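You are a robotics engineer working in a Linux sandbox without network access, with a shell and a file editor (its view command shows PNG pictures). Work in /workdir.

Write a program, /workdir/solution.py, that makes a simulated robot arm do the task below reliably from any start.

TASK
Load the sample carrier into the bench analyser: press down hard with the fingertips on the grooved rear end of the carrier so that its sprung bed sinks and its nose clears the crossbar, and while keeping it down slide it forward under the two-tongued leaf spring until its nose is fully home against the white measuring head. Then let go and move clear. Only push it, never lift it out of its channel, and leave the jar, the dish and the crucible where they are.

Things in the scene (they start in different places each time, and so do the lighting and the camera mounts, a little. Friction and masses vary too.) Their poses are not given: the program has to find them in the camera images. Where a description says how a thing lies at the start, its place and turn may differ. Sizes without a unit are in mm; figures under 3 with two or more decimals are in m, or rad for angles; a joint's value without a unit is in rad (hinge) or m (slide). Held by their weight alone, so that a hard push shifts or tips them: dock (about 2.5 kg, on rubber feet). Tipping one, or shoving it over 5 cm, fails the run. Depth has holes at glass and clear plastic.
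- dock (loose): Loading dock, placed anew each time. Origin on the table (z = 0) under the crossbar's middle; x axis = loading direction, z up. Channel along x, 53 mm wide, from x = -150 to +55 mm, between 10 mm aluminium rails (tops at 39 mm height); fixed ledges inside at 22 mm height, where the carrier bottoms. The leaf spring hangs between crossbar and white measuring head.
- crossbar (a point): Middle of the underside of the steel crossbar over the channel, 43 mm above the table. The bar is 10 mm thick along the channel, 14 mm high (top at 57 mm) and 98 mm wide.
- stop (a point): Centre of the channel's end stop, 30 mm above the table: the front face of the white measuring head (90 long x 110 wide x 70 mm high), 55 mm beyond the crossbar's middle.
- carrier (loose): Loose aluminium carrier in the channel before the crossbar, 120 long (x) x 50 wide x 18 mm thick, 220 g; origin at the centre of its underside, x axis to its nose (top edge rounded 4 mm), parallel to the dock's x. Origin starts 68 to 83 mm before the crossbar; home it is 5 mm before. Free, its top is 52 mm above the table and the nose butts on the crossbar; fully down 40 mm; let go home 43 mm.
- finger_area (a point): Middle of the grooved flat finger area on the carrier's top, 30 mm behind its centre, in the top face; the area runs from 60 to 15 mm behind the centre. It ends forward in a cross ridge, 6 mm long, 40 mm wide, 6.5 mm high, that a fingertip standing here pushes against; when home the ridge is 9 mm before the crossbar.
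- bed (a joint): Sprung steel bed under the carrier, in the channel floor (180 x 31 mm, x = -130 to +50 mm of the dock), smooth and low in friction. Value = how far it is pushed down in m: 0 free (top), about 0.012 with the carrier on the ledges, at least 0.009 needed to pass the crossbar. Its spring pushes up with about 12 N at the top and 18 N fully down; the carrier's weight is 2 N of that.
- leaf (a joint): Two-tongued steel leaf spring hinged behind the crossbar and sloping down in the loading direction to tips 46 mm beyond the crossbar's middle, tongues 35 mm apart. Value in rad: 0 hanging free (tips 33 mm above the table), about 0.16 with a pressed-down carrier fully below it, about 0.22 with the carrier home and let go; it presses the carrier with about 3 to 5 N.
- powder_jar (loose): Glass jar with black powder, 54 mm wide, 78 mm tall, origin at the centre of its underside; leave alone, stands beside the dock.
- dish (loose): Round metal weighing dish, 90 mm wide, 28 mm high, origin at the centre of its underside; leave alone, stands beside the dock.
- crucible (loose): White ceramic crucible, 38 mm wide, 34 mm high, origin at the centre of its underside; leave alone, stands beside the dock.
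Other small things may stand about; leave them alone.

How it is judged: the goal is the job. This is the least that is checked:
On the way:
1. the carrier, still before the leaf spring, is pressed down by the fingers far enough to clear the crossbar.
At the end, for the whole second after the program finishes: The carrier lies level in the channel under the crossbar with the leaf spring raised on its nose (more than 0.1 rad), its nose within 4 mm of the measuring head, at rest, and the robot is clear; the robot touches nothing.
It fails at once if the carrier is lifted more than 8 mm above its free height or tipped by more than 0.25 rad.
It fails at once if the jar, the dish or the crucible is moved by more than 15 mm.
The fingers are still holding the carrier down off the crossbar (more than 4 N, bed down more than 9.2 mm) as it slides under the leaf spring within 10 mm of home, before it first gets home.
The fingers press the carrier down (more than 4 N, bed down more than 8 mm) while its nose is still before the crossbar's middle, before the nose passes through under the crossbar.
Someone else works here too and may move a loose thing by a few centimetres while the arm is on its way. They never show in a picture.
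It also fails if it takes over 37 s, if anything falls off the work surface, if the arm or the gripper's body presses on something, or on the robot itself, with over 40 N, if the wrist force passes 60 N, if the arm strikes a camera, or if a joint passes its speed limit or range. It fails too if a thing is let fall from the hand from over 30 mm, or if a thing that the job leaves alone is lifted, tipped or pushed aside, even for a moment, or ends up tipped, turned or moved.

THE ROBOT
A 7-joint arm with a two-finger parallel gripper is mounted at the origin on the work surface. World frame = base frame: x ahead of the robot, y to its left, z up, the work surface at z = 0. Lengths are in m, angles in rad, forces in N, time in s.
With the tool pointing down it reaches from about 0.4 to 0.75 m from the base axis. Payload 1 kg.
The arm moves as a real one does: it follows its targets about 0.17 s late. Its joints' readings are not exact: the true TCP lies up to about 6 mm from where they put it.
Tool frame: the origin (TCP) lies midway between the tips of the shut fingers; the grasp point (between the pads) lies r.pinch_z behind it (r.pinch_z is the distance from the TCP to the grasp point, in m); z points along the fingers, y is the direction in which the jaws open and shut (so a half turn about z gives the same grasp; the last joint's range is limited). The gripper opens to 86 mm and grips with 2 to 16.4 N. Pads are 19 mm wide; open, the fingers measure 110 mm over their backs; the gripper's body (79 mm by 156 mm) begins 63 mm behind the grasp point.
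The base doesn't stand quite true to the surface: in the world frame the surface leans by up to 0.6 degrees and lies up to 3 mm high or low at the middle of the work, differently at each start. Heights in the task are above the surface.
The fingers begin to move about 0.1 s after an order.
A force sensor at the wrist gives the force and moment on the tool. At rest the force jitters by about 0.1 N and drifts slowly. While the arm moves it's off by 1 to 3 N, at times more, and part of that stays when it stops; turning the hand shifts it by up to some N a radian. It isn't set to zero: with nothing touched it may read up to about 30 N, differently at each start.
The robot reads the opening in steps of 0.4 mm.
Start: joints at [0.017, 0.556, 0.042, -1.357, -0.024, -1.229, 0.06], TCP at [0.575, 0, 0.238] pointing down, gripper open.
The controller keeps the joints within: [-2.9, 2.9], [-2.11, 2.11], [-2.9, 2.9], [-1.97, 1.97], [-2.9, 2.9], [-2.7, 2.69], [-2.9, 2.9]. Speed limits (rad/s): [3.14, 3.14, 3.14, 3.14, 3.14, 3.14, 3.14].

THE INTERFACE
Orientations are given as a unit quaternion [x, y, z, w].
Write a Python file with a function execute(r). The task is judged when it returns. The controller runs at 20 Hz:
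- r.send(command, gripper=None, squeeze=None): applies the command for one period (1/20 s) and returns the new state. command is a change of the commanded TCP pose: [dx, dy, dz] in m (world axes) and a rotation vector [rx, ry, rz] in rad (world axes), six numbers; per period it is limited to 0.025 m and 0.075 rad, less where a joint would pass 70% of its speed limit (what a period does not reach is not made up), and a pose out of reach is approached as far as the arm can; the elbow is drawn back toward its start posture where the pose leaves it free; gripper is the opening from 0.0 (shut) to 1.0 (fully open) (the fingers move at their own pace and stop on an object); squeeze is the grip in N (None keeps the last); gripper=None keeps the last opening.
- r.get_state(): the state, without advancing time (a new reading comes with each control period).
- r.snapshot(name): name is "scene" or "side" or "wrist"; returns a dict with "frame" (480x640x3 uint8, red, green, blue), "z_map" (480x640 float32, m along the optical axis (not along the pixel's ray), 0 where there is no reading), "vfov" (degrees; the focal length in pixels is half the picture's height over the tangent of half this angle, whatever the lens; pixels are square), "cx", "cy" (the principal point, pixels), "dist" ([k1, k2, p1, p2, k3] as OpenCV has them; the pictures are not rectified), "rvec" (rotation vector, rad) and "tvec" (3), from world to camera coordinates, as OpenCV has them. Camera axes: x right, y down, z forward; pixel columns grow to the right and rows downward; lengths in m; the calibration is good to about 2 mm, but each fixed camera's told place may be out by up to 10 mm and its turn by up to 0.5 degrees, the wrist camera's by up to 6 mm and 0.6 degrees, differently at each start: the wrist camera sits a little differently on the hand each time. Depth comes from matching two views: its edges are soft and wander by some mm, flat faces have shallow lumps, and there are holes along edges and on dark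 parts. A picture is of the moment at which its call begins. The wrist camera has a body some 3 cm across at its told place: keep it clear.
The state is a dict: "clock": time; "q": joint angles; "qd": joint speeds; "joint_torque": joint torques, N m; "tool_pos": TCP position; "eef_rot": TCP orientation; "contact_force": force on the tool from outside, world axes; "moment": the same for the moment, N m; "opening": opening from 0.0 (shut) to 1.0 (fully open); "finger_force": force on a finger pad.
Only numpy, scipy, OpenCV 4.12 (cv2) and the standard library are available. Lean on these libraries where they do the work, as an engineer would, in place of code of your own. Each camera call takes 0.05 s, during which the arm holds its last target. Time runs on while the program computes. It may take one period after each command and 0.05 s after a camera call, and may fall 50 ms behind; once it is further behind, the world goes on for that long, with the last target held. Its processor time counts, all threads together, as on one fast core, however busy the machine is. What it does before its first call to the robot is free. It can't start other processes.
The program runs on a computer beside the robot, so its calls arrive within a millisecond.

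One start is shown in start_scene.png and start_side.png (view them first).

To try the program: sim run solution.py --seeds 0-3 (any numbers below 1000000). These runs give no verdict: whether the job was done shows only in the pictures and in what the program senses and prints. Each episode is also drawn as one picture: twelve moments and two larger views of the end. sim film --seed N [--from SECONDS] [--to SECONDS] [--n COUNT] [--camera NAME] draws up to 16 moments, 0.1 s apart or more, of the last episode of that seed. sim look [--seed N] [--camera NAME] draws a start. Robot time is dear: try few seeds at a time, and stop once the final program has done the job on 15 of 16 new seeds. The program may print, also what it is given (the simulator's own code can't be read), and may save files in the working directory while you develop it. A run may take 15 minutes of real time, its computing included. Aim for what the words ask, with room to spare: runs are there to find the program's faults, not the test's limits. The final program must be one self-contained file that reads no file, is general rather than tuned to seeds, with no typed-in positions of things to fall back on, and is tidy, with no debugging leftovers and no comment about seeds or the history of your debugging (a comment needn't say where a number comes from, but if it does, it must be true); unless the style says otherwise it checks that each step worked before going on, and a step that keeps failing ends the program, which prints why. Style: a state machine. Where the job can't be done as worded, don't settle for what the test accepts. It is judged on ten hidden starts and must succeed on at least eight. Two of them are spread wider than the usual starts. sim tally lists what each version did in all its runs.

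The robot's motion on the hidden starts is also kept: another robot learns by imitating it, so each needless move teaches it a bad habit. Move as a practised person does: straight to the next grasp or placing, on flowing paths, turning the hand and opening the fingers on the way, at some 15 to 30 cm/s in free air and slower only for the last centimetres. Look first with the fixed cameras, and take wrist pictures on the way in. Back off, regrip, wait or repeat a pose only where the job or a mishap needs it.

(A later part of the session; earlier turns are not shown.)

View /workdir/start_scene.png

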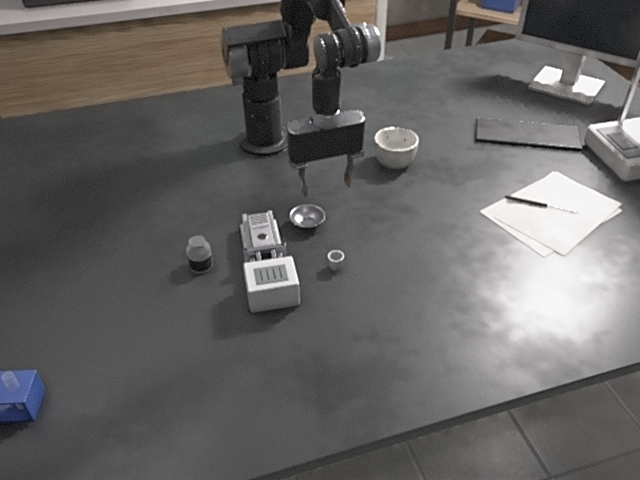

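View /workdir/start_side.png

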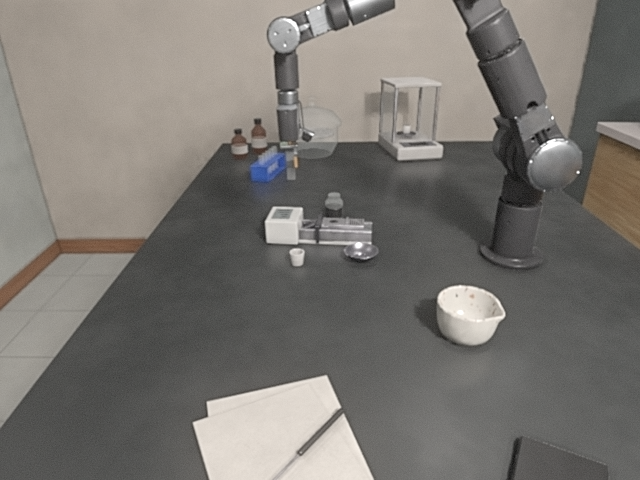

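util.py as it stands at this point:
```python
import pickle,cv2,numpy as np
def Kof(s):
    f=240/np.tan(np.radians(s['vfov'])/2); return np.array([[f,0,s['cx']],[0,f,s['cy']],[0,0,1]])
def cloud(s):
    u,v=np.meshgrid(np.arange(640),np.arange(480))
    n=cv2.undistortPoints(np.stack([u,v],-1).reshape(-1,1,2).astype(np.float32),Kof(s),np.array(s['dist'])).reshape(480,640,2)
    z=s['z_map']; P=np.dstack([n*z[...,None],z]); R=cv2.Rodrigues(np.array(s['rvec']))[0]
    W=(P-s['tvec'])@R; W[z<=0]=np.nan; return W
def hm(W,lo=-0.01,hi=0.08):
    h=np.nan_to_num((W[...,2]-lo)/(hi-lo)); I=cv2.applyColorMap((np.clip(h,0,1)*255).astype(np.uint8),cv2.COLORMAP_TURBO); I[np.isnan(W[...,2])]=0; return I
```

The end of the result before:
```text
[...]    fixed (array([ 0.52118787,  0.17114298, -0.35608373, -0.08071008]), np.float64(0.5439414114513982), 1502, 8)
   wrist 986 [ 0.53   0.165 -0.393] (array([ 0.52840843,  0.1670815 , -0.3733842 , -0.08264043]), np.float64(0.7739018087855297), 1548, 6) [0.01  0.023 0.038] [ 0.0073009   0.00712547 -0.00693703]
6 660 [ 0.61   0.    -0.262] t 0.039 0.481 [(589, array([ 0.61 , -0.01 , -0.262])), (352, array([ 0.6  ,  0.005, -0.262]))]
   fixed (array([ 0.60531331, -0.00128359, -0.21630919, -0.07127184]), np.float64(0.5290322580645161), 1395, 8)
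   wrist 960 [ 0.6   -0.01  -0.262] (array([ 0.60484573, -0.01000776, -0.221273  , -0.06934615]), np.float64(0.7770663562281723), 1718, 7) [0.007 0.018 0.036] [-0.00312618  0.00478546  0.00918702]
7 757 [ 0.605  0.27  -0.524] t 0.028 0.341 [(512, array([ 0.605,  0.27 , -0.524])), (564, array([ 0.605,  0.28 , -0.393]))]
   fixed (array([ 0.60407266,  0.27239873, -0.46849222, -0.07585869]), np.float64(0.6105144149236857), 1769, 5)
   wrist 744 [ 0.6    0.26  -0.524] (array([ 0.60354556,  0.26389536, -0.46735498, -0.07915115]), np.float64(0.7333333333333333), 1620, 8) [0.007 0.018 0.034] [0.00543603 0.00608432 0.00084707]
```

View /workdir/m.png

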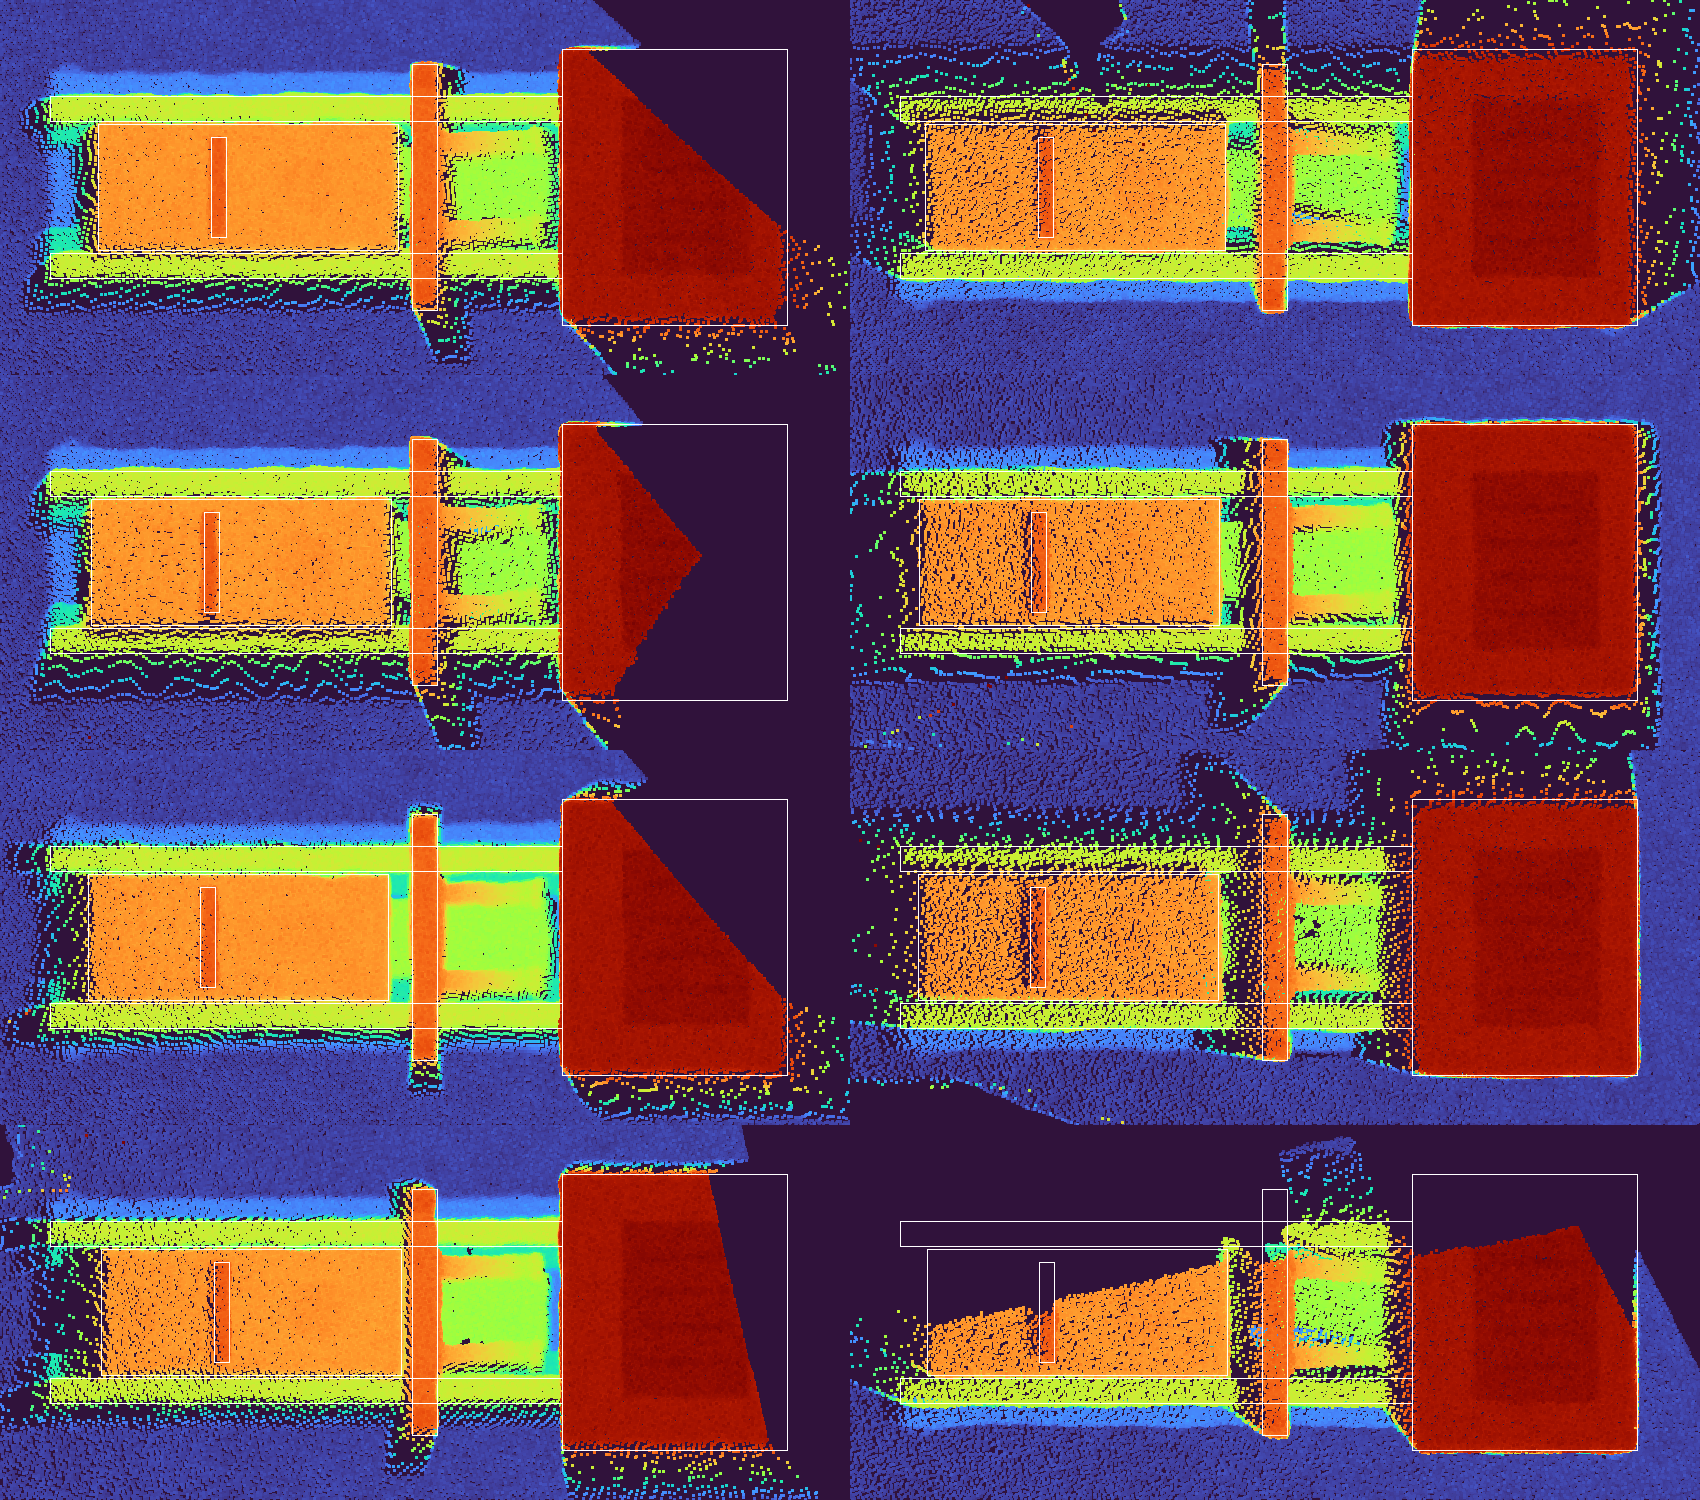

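```bash
cd /workdir; (cat perc.py; cat <<'E'
import pickle
def lev(P):
    pl=table_plane(P[(np.abs(P[:,0]-.6)<.35)&(np.abs(P[:,1])<.4)]); R,o=levelling(pl,(.6,0)); return (P-o)@R+[.6,0,0],R,o
def execute(r):
    log=[];shots=[]
    s,p=search(np.vstack([lev(point_cloud(r.snapshot(n),2))[0] for n in('scene','side')]),np.array([.6,0]),.35)
    st=r.get_state(); cmd=st['tool_pos'].copy(); cR=Rotation.from_quat(st['eef_rot'])
    def look(p):
        sh=r.snapshot('wrist'); shots.append((sh,r.get_state()))
        W,R,o=lev(point_cloud(sh,3)); f=refine(W,p,CARRIER_START); print(f)
        x,y,yaw,c=f[0]; Rz=Rotation.from_euler('z',yaw).as_matrix()
        return f[0],R@Rz,R@(np.array([x,y,0])-[.6,0,0])+o
    f,D,O=look(p)
    def step(d,w=np.zeros(3),tag=''):
        nonlocal cmd,cR
        s=r.send([*d,*w],gripper=0.0,squeeze=16); cmd=cmd+d; cR=Rotation.from_rotvec(w)*cR
        log.append((tag,cmd.copy(),s)); return s
    def move(P,T):
        d=P-cmd; w=(Rotation.from_matrix(D@np.diag([1,-1,-1]))*cR.inv()).as_rotvec(); n=int(T*20)
        u=np.linspace(0,1,n+1); u=np.diff(u*u*(3-2*u))
        for k in u: step(d*k,w*k,'move')
    def hold(n):
        for i in range(n): s=step(np.zeros(3),tag='hold')
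        return s
    move(O+D@[f[3]-.03,0,.13],1.2);hold(6)
    f,D,O=look(f[:3])
    move(O+D@[f[3]-.03,0,.075],.6);hold(8)
    f,D,O=look(f[:3])
    move(O+D@[f[3]-.031,0,.068],.3);s=hold(8);F0=s['contact_force']
    for i in range(80):
        s=step(D@[0,0,-.001],tag='press')
        if (s['contact_force']-F0)@D[:,2]>20:break
    hold(10);shots.append((r.snapshot('wrist'),r.get_state()))
    for i in range(110):
        s=step(D@[.001,0,0],tag='slide')
        if (s['contact_force']-F0)@D[:,0]<-16:break
    hold(10);shots.append((r.snapshot('wrist'),r.get_state()))
    for i in range(25): step(D@[0,0,.001],tag='up')
    move(cmd+[0,0,.08],.7);hold(6);shots.append((r.snapshot('wrist'),r.get_state()))
    pickle.dump((log,shots,f,D,O,F0),open('data/probe.pkl','wb'))
E
) > probe.py; sim run probe.py --seeds 0
python3 -c "
import pickle,numpy as np
from scipy.spatial.transform import Rotation as Ro
np.set_printoptions(precision=1,suppress=True,linewidth=200)
log,shots,f,D,O,F0=pickle.load(open('data/probe.pkl','rb'))
for i,(t,c,s) in enumerate(log):
  if i%2==0:print(t,round(s['clock'],2),(c-O)@D*1e3,(s['tool_pos']-O)@D*1e3,(s['contact_force']-F0)@D,round(s['opening'],2),Ro.from_matrix(D.T@Ro.from_quat(s['eef_rot']).as_matrix()@np.diag([1,-1,-1])).as_rotvec()*57.3)
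"
```

```text
seed 0: ran (13.21 s, 0.21 s of it while the program computed)
  peaks (forces smoothed over 0.04 s; joint_speed as a share of its limit): {'wrist_N': 44.3, 'joint_speed': 0.28}
  printed:
    (array([ 0.64481174, -0.07376251, -0.83009039, -0.07045966]), np.float64(0.8018558951965066), 1832, 10)
    (array([ 0.64586696, -0.07289838, -0.83035288, -0.07310086]), np.float64(0.8855316676350958), 1721, 5)
    (array([ 0.64602238, -0.0725798 , -0.8165898 , -0.07282489]), np.float64(0.9060869565217391), 1725, 5)
seed 0 drawn, picture: /workdir/pics/film_9_0.png
1 run
move 0.41 [-105.     0.   229.2] [-105.1    0.1  229.7] [-0.7 -0.5  0.3] 1.0 [-1.   0.9 46.8]
move 0.51 [-104.8    0.   225.4] [-105.    -0.   229.7] [-0.8 -0.3  0. ] 0.95 [-1.   0.9 46.6]
move 0.61 [-104.4    0.   218.5] [-103.3    0.9  229.7] [-0.9 -0.1  0.1] 0.77 [-0.9  0.5 45.4]
move 0.71 [-103.9    0.   209.2] [-100.4    2.   229.2] [-1.  -0.9  1.2] 0.56 [-0.6 -0.1 42.8]
move 0.81 [-103.3    0.1  198.1] [-99.9   2.9 222. ] [-1.2 -0.8  0.3] 0.35 [-0.5 -0.2 39.1]
move 0.91 [-102.7    0.1  186. ] [-99.5   3.  211.9] [-0.3 -0.3 -0.4] 0.13 [-0.4 -0.2 34.5]
move 1.01 [-102.     0.1  173.6] [-98.8   3.1 200.6] [-0.3  0.8 -0. ] 0.02 [-0.4 -0.2 29.1]
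move 1.11 [-101.3    0.1  161.5] [-98.3   3.3 188.4] [-0.6  0.6  0. ] 0.0 [-0.3 -0.2 23.5]
move 1.21 [-100.7    0.1  150.4] [-97.7   3.5 176.2] [-0.3  1.5 -0.2] 0.0 [-0.2 -0.2 17.8]
move 1.31 [-100.2    0.1  141.1] [-97.1   3.6 164.6] [-1.4 -0.5 -0.2] 0.0 [-0.1 -0.2 12.4]
move 1.41 [-99.9   0.1 134.2] [-96.7   3.6 154.3] [-0.8  0.8 -0.4] 0.0 [-0.1 -0.3  7.6]
move 1.51 [-99.7   0.1 130.4] [-96.3   3.6 146. ] [ 0.2  0.9 -0.3] 0.0 [-0.  -0.3  3.8]
hold 1.61 [-99.6   0.1 129.9] [-96.1   3.6 140.5] [-0.4  0.9  0.2] 0.0 [-0.  -0.3  1.3]
hold 1.71 [-99.6   0.1 129.9] [-95.8   3.5 137.7] [0.2 0.5 0.1] 0.0 [-0.  -0.3  0. ]
hold 1.81 [-99.6   0.1 129.9] [-96.1   2.9 135.8] [ 0.   0.4 -0.2] 0.0 [-0.1 -0.2 -0.6]
move 1.96 [-99.7   0.1 128.9] [-96.2   2.  134.7] [0.4 0.3 0.1] 0.0 [-0.3 -0.3 -0.9]
move 2.06 [-100.2    0.3  121.4] [-96.3   2.5 133.2] [0.1 0.5 0.4] 0.0 [-0.2 -0.3 -0.8]
move 2.16 [-100.9    0.5  109.3] [-96.5   2.9 128.1] [-0.3  0.2  0.3] 0.0 [-0.2 -0.3 -0.8]
move 2.26 [-101.7    0.7   95.7] [-97.1   2.6 118. ] [0.1 0.6 1. ] 0.0 [-0.2 -0.3 -0.8]
move 2.36 [-102.5    0.9   83.6] [-98.1   2.5 105.4] [-0.2  0.1 -0.2] 0.0 [-0.3 -0.3 -0.8]
move 2.46 [-102.9    1.1   76.1] [-99.1   2.4  92.9] [-0.   0.2 -0.4] 0.0 [-0.3 -0.3 -0.8]
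hold 2.56 [-103.     1.1   75. ] [-99.8   2.3  83.5] [0.1 0.2 0.1] 0.0 [-0.3 -0.4 -0.8]
hold 2.66 [-103.     1.1   75. ] [-99.9   2.5  79.5] [ 0.2  0.3 -0.1] 0.0 [-0.2 -0.4 -0.8]
hold 2.76 [-103.     1.1   75. ] [-99.3   2.9  78.8] [ 0.1  0.4 -0. ] 0.0 [-0.1 -0.5 -0.8]
hold 2.86 [-103.     1.1   75. ] [-99.4   2.9  78.1] [0.2 0.1 0.2] 0.0 [-0.1 -0.5 -0.8]
move 3.01 [-103.1    1.    74.5] [-99.6   2.8  77.4] [0.2 0.1 0.3] 0.0 [-0.2 -0.5 -0.8]
move 3.11 [-103.4    0.6   71.5] [-99.7   2.7  76.9] [0.2 0.8 0.2] 0.0 [-0.2 -0.5 -0.8]
move 3.21 [-103.8    0.1   68.5] [-99.8   2.7  75.7] [0.3 0.  0.1] 0.0 [-0.1 -0.5 -0.7]
hold 3.31 [-103.8   -0.    68. ] [-100.     2.3   74.1] [0.4 0.2 0.1] 0.0 [-0.1 -0.6 -0.4]
hold 3.41 [-103.8   -0.    68. ] [-100.2    2.    72.4] [-0.1 -0.2  0.3] 0.0 [-0.1 -0.5 -0.2]
hold 3.51 [-103.8   -0.    68. ] [-100.4    1.9   71.6] [-0.1  0.3  0.1] 0.0 [-0.1 -0.5 -0.1]
hold 3.61 [-103.8   -0.    68. ] [-100.3    1.9   71.3] [-0.2  0.1 -0. ] 0.0 [-0.1 -0.5 -0. ]
press 3.71 [-103.8   -0.    67. ] [-100.5    1.8   70.9] [-0.   0.   0.1] 0.0 [-0.1 -0.5  0.1]
press 3.81 [-103.8   -0.    65. ] [-100.3    1.9   70.5] [ 0.1  0.1 -0. ] 0.0 [-0.1 -0.5  0. ]
press 3.91 [-103.8   -0.    63. ] [-100.2    2.1   69.3] [0.2 0.5 0.1] 0.0 [-0.1 -0.5  0. ]
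press 4.01 [-103.8   -0.    61. ] [-100.5    1.8   67. ] [-0.3  0.4  0.2] 0.0 [-0.1 -0.5 -0. ]
press 4.11 [-103.8   -0.    59. ] [-100.4    1.8   65.1] [0.1 0.4 0.4] 0.0 [-0.1 -0.5 -0. ]
press 4.21 [-103.8   -0.    57. ] [-100.4    1.8   63. ] [0.3 0.5 0.3] 0.0 [-0.1 -0.5 -0. ]
press 4.31 [-103.8   -0.    55. ] [-100.4    1.8   61.1] [ 0.2  0.4 -0.2] 0.0 [-0.1 -0.5 -0. ]
press 4.41 [-103.8   -0.    53. ] [-100.4    1.8   59.1] [-0.3  0.2  0.1] 0.0 [-0.1 -0.5 -0. ]
press 4.51 [-103.8   -0.    51. ] [-100.4    1.8   57.1] [0.3 0.3 0.1] 0.0 [-0.1 -0.5 -0. ]
press 4.61 [-103.8   -0.    49. ] [-100.4    1.8   55.1] [0.  0.3 0.3] 0.0 [-0.1 -0.5 -0. ]
press 4.71 [-103.8   -0.    47. ] [-100.4    1.8   53.1] [ 0.1 -0.   0.5] 0.0 [-0.1 -0.5 -0. ]
press 4.81 [-103.8   -0.    45. ] [-100.4    1.8   51.1] [ 0.2 -0.1  0.1] 0.0 [-0.1 -0.5 -0. ]
press 4.91 [-103.8   -0.    43. ] [-100.4    1.9   49.9] [-0.8 -0.1  3.9] 0.0 [-0.1 -0.5 -0.1]
press 5.01 [-103.8   -0.    41. ] [-100.4    1.9   49.4] [-2.3 -1.1  9.6] 0.0 [-0.1 -0.5 -0. ]
press 5.11 [-103.8   -0.    39. ] [-100.4    1.9   47.6] [-2.7 -1.5 10.3] 0.0 [-0.2 -0.5 -0. ]
press 5.21 [-103.8   -0.    37. ] [-100.4    1.9   45.9] [-2.5 -1.7 11.3] 0.0 [-0.2 -0.5 -0. ]
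press 5.31 [-103.8   -0.    35. ] [-100.4    1.9   44.1] [-2.7 -1.5 11.9] 0.0 [-0.2 -0.5 -0. ]
press 5.41 [-103.8   -0.    33. ] [-100.4    1.8   42.3] [-3.7 -1.4 12.9] 0.0 [-0.2 -0.5 -0. ]
press 5.51 [-103.8   -0.    31. ] [-100.4    1.8   40.5] [-3.4 -1.9 14.2] 0.0 [-0.2 -0.5 -0. ]
press 5.61 [-103.8   -0.    29. ] [-100.4    1.8   38.7] [-3.9 -1.7 15. ] 0.0 [-0.2 -0.5 -0. ]
press 5.71 [-103.8   -0.    27. ] [-100.     2.1   37.8] [-4.  -2.  19.3] 0.0 [-0.2 -0.6 -0.1]
hold 5.81 [-103.8   -0.    26. ] [-99.9   2.2  37.7] [-6.7 -3.  27.1] 0.0 [-0.2 -0.5 -0.1]
hold 5.91 [-103.8   -0.    26. ] [-99.8   2.3  37.6] [-7.6 -3.8 31. ] 0.0 [-0.2 -0.6 -0.1]
hold 6.01 [-103.8   -0.    26. ] [-98.8   3.   37.6] [-7.2 -3.1 30.8] 0.0 [-0.1 -0.7 -0.1]
hold 6.11 [-103.8   -0.    26. ] [-98.8   3.1  37.6] [-7.2 -3.5 31.2] 0.0 [-0.1 -0.7 -0.1]
hold 6.21 [-103.8   -0.    26. ] [-98.8   3.   37.6] [-7.3 -3.4 32. ] 0.0 [-0.1 -0.7 -0.1]
slide 6.36 [-102.8   -0.    26. ] [-98.8   3.   37.6] [-7.5 -3.4 32.8] 0.0 [-0.1 -0.7 -0.1]
slide 6.46 [-100.8   -0.    26. ] [-98.8   3.   37.6] [-8.1 -3.4 33.6] 0.0 [-0.1 -0.7 -0.1]
slide 6.56 [-98.8  -0.   26. ] [-98.8   3.   37.6] [-9.5 -3.3 36.4] 0.0 [-0.1 -0.6 -0.1]
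slide 6.66 [-96.8  -0.   26. ] [-98.6   3.   37.5] [-10.5  -2.6  38.5] 0.0 [-0.1 -0.5 -0.1]
slide 6.76 [-94.8  -0.   26. ] [-97.3   3.1  37.5] [-11.8  -2.8  39.2] 0.0 [-0.1 -0.4 -0.1]
slide 6.86 [-92.8  -0.   26. ] [-96.2   3.1  37.5] [-12.2  -3.2  39.6] 0.0 [-0.2 -0.3 -0.1]
slide 6.96 [-90.8  -0.   26. ] [-93.8   3.1  37.5] [-11.9  -3.3  39.1] 0.0 [-0.1 -0.4 -0.1]
slide 7.06 [-88.8  -0.   26. ] [-91.8   3.1  37.5] [-11.9  -3.2  39. ] 0.0 [-0.1 -0.4 -0.1]
slide 7.16 [-86.8  -0.   26. ] [-89.9   3.1  37.5] [-12.1  -2.7  39.5] 0.0 [-0.2 -0.4 -0.1]
slide 7.26 [-84.8  -0.   26. ] [-87.8   3.   37.5] [-11.9  -2.9  38.4] 0.0 [-0.2 -0.4 -0.1]
slide 7.36 [-82.8  -0.   26. ] [-85.8   3.   37.5] [-11.5  -3.   38.6] 0.0 [-0.2 -0.4 -0.1]
slide 7.46 [-80.8  -0.   26. ] [-83.8   3.   37.5] [-11.7  -3.   38.3] 0.0 [-0.2 -0.4 -0.1]
slide 7.56 [-78.8  -0.   26. ] [-81.7   2.9  37.5] [-11.5  -2.7  38.2] 0.0 [-0.2 -0.4 -0.1]
slide 7.66 [-76.8  -0.   26. ] [-79.7   2.9  37.5] [-11.6  -3.   38. ] 0.0 [-0.2 -0.4 -0.1]
slide 7.76 [-74.8  -0.   26. ] [-77.7   2.9  37.5] [-11.7  -2.8  38. ] 0.0 [-0.2 -0.4 -0.1]
slide 7.86 [-72.8  -0.   26. ] [-75.6   2.9  37.5] [-11.3  -2.8  38.2] 0.0 [-0.2 -0.4 -0.1]
slide 7.96 [-70.8  -0.   26. ] [-73.7   2.9  37.5] [-11.6  -3.1  37.7] 0.0 [-0.2 -0.4 -0.1]
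slide 8.06 [-68.8  -0.   26. ] [-71.6   2.8  37.5] [-11.5  -2.8  37.5] 0.0 [-0.2 -0.4 -0.1]
slide 8.16 [-66.8  -0.   26. ] [-69.6   2.8  37.5] [-11.5  -3.2  37.6] 0.0 [-0.2 -0.4 -0.1]
slide 8.26 [-64.8  -0.   26. ] [-67.6   2.8  37.5] [-11.   -3.   37.5] 0.0 [-0.2 -0.4 -0.1]
slide 8.36 [-62.8  -0.   26. ] [-65.6   2.7  37.5] [-10.9  -3.7  37.5] 0.0 [-0.2 -0.4 -0.1]
slide 8.46 [-60.8  -0.   26. ] [-63.5   2.7  37.5] [-11.5  -3.2  37.4] 0.0 [-0.2 -0.4 -0.1]
slide 8.56 [-58.8  -0.   26. ] [-61.5   2.7  37.5] [-11.2  -3.1  37.1] 0.0 [-0.2 -0.4 -0.1]
slide 8.66 [-56.8  -0.   26. ] [-59.5   2.7  37.5] [-10.9  -3.6  36.5] 0.0 [-0.2 -0.4 -0.1]
slide 8.76 [-54.8  -0.   26. ] [-57.5   2.7  37.5] [-11.   -2.5  36.8] 0.0 [-0.2 -0.4 -0.1]
slide 8.86 [-52.8  -0.   26. ] [-56.9   2.6  37.4] [-13.1  -3.4  38.3] 0.0 [-0.3 -0.2 -0.1]
slide 8.96 [-50.8  -0.   26. ] [-56.7   2.6  37.4] [-14.8  -3.7  40.3] 0.0 [-0.3 -0.  -0.1]
slide 9.06 [-48.8  -0.   26. ] [-56.2   2.6  37.4] [-16.3  -4.5  41.4] 0.0 [-0.4  0.2 -0. ]
hold 9.16 [-48.8  -0.   26. ] [-54.1   2.6  37.4] [-15.6  -3.7  41. ] 0.0 [-0.4  0.1 -0.1]
hold 9.26 [-48.8  -0.   26. ] [-52.9   2.6  37.4] [-15.5  -4.   40.9] 0.0 [-0.4  0.1 -0.1]
hold 9.36 [-48.8  -0.   26. ] [-52.9   2.6  37.4] [-15.8  -3.9  41. ] 0.0 [-0.4  0.1 -0. ]
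hold 9.46 [-48.8  -0.   26. ] [-52.9   2.6  37.4] [-15.8  -4.   41.1] 0.0 [-0.4  0.1 -0. ]
hold 9.56 [-48.8  -0.   26. ] [-52.9   2.6  37.4] [-15.9  -3.9  41.3] 0.0 [-0.4  0.1 -0. ]
up 9.71 [-48.8  -0.   28. ] [-52.9   2.6  37.4] [-15.8  -3.9  41.2] 0.0 [-0.4  0.1 -0. ]
up 9.81 [-48.8   0.   30. ] [-52.9   2.6  37.4] [-15.1  -3.6  40.5] 0.0 [-0.4  0.2  0. ]
up 9.91 [-48.8   0.   32. ] [-52.9   2.6  37.4] [-14.5  -3.2  38.7] 0.0 [-0.5  0.2  0. ]
up 10.01 [-48.8   0.   34. ] [-52.9   2.6  37.4] [-13.6  -2.6  37. ] 0.0 [-0.5  0.2  0. ]
up 10.11 [-48.8   0.   36. ] [-52.9   2.6  37.5] [-12.1  -1.8  31.9] 0.0 [-0.5  0.3  0. ]
up 10.21 [-48.8   0.   38. ] [-52.9   2.5  37.5] [-10.3  -0.8  25.6] 0.0 [-0.5  0.3  0. ]
up 10.31 [-48.8   0.   40. ] [-52.9   2.5  37.6] [-8.2 -0.  19.5] 0.0 [-0.4  0.3  0. ]
up 10.41 [-48.8   0.   42. ] [-52.9   2.5  37.7] [-6.6  0.9 13.5] 0.0 [-0.4  0.3  0. ]
up 10.51 [-48.8   0.   44. ] [-52.6   2.4  38.2] [-4.9  1.8 10.4] 0.0 [-0.4  0.3  0.1]
up 10.61 [-48.8   0.   46. ] [-52.    2.1  39.9] [-3.9  1.5  8.6] 0.0 [-0.4  0.2  0.1]
up 10.71 [-48.8   0.   48. ] [-50.2   1.   40.8] [-0.3  0.9  3.9] 0.0 [-0.5  0.   0.1]
up 10.81 [-48.8   0.   50. ] [-49.4  -2.2  42.3] [-0.4 -0.6 -0.2] 0.0 [-0.7  0.1 -0.1]
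move 10.91 [-48.8   0.   52.2] [-47.4  -0.3  47.3] [1.  0.4 0.1] 0.0 [-0.4 -0.2 -0.1]
move 11.01 [-48.8   0.2  60.4] [-46.5   0.6  51.8] [ 0.3  0.3 -0.3] 0.0 [-0.3 -0.3 -0.1]
move 11.11 [-48.8   0.4  74.3] [-46.4   0.2  58.2] [ 0.5 -0.4 -1. ] 0.0 [-0.3 -0.3 -0.1]
move 11.21 [-48.8   0.7  91. ] [-45.8   1.   70.1] [-0.8  0.5 -0.9] 0.0 [-0.2 -0.4 -0.1]
move 11.31 [-48.9   0.9 107.7] [-45.4   2.1  85.6] [ 0.6 -0.5  0.3] 0.0 [-0.2 -0.5 -0.1]
move 11.41 [-48.9   1.2 121.5] [-45.    2.7 102.1] [ 1.2 -0.1 -0.9] 0.0 [-0.1 -0.6 -0.1]
move 11.51 [-48.9   1.3 129.8] [-44.8   3.  117.1] [ 0.3  0.2 -0.6] 0.0 [-0.1 -0.6 -0. ]
hold 11.61 [-48.9   1.3 131. ] [-44.7   3.5 127.8] [ 0.  -0.3  0.9] 0.0 [-0.  -0.7 -0. ]
hold 11.71 [-48.9   1.3 131. ] [-45.1   3.4 132.2] [0.3 0.2 0.6] 0.0 [-0.1 -0.6  0. ]
hold 11.81 [-48.9   1.3 131. ] [-45.7   2.9 132.8] [0.2 0.2 0.1] 0.0 [-0.2 -0.5 -0. ]
```

View /workdir/pics/film_9_0.png

```bash
cd /workdir; cat > t2.py <<'E'
from util import *
from scipy.spatial.transform import Rotation as Ro
log,shots,f,D,O,F0=pickle.load(open('data/probe.pkl','rb'))
rows=[np.hstack([s['frame'][...,::-1] for s,_ in shots[2:5]]),np.hstack([hm(cloud(s)) for s,_ in shots[2:5]])]
ims=[]
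for s,st in (shots[0],shots[1]):
    W=cloud(s).reshape(-1,3);W=W[np.isfinite(W[:,0])]
    T=(W-st['tool_pos'])@Ro.from_quat(st['eef_rot']).as_matrix()
    T=T[T[:,2]<.03]
    for a,b in((0,2),(1,2)):
        im=np.zeros((480,480,3),np.uint8);u=(T[:,a]*4000+240).astype(int);v=(T[:,b]*4000+360).astype(int);k=(u>=0)&(u<480)&(v>=0)&(v<480)
        im[v[k],u[k]]=255; im[360,:,2]=255; im[:,240,2]=255; ims.append(im)
rows.append(np.hstack(ims))
cv2.imwrite('m.png',np.vstack(rows))
E
python3 t2.py
```

View /workdir/m.png

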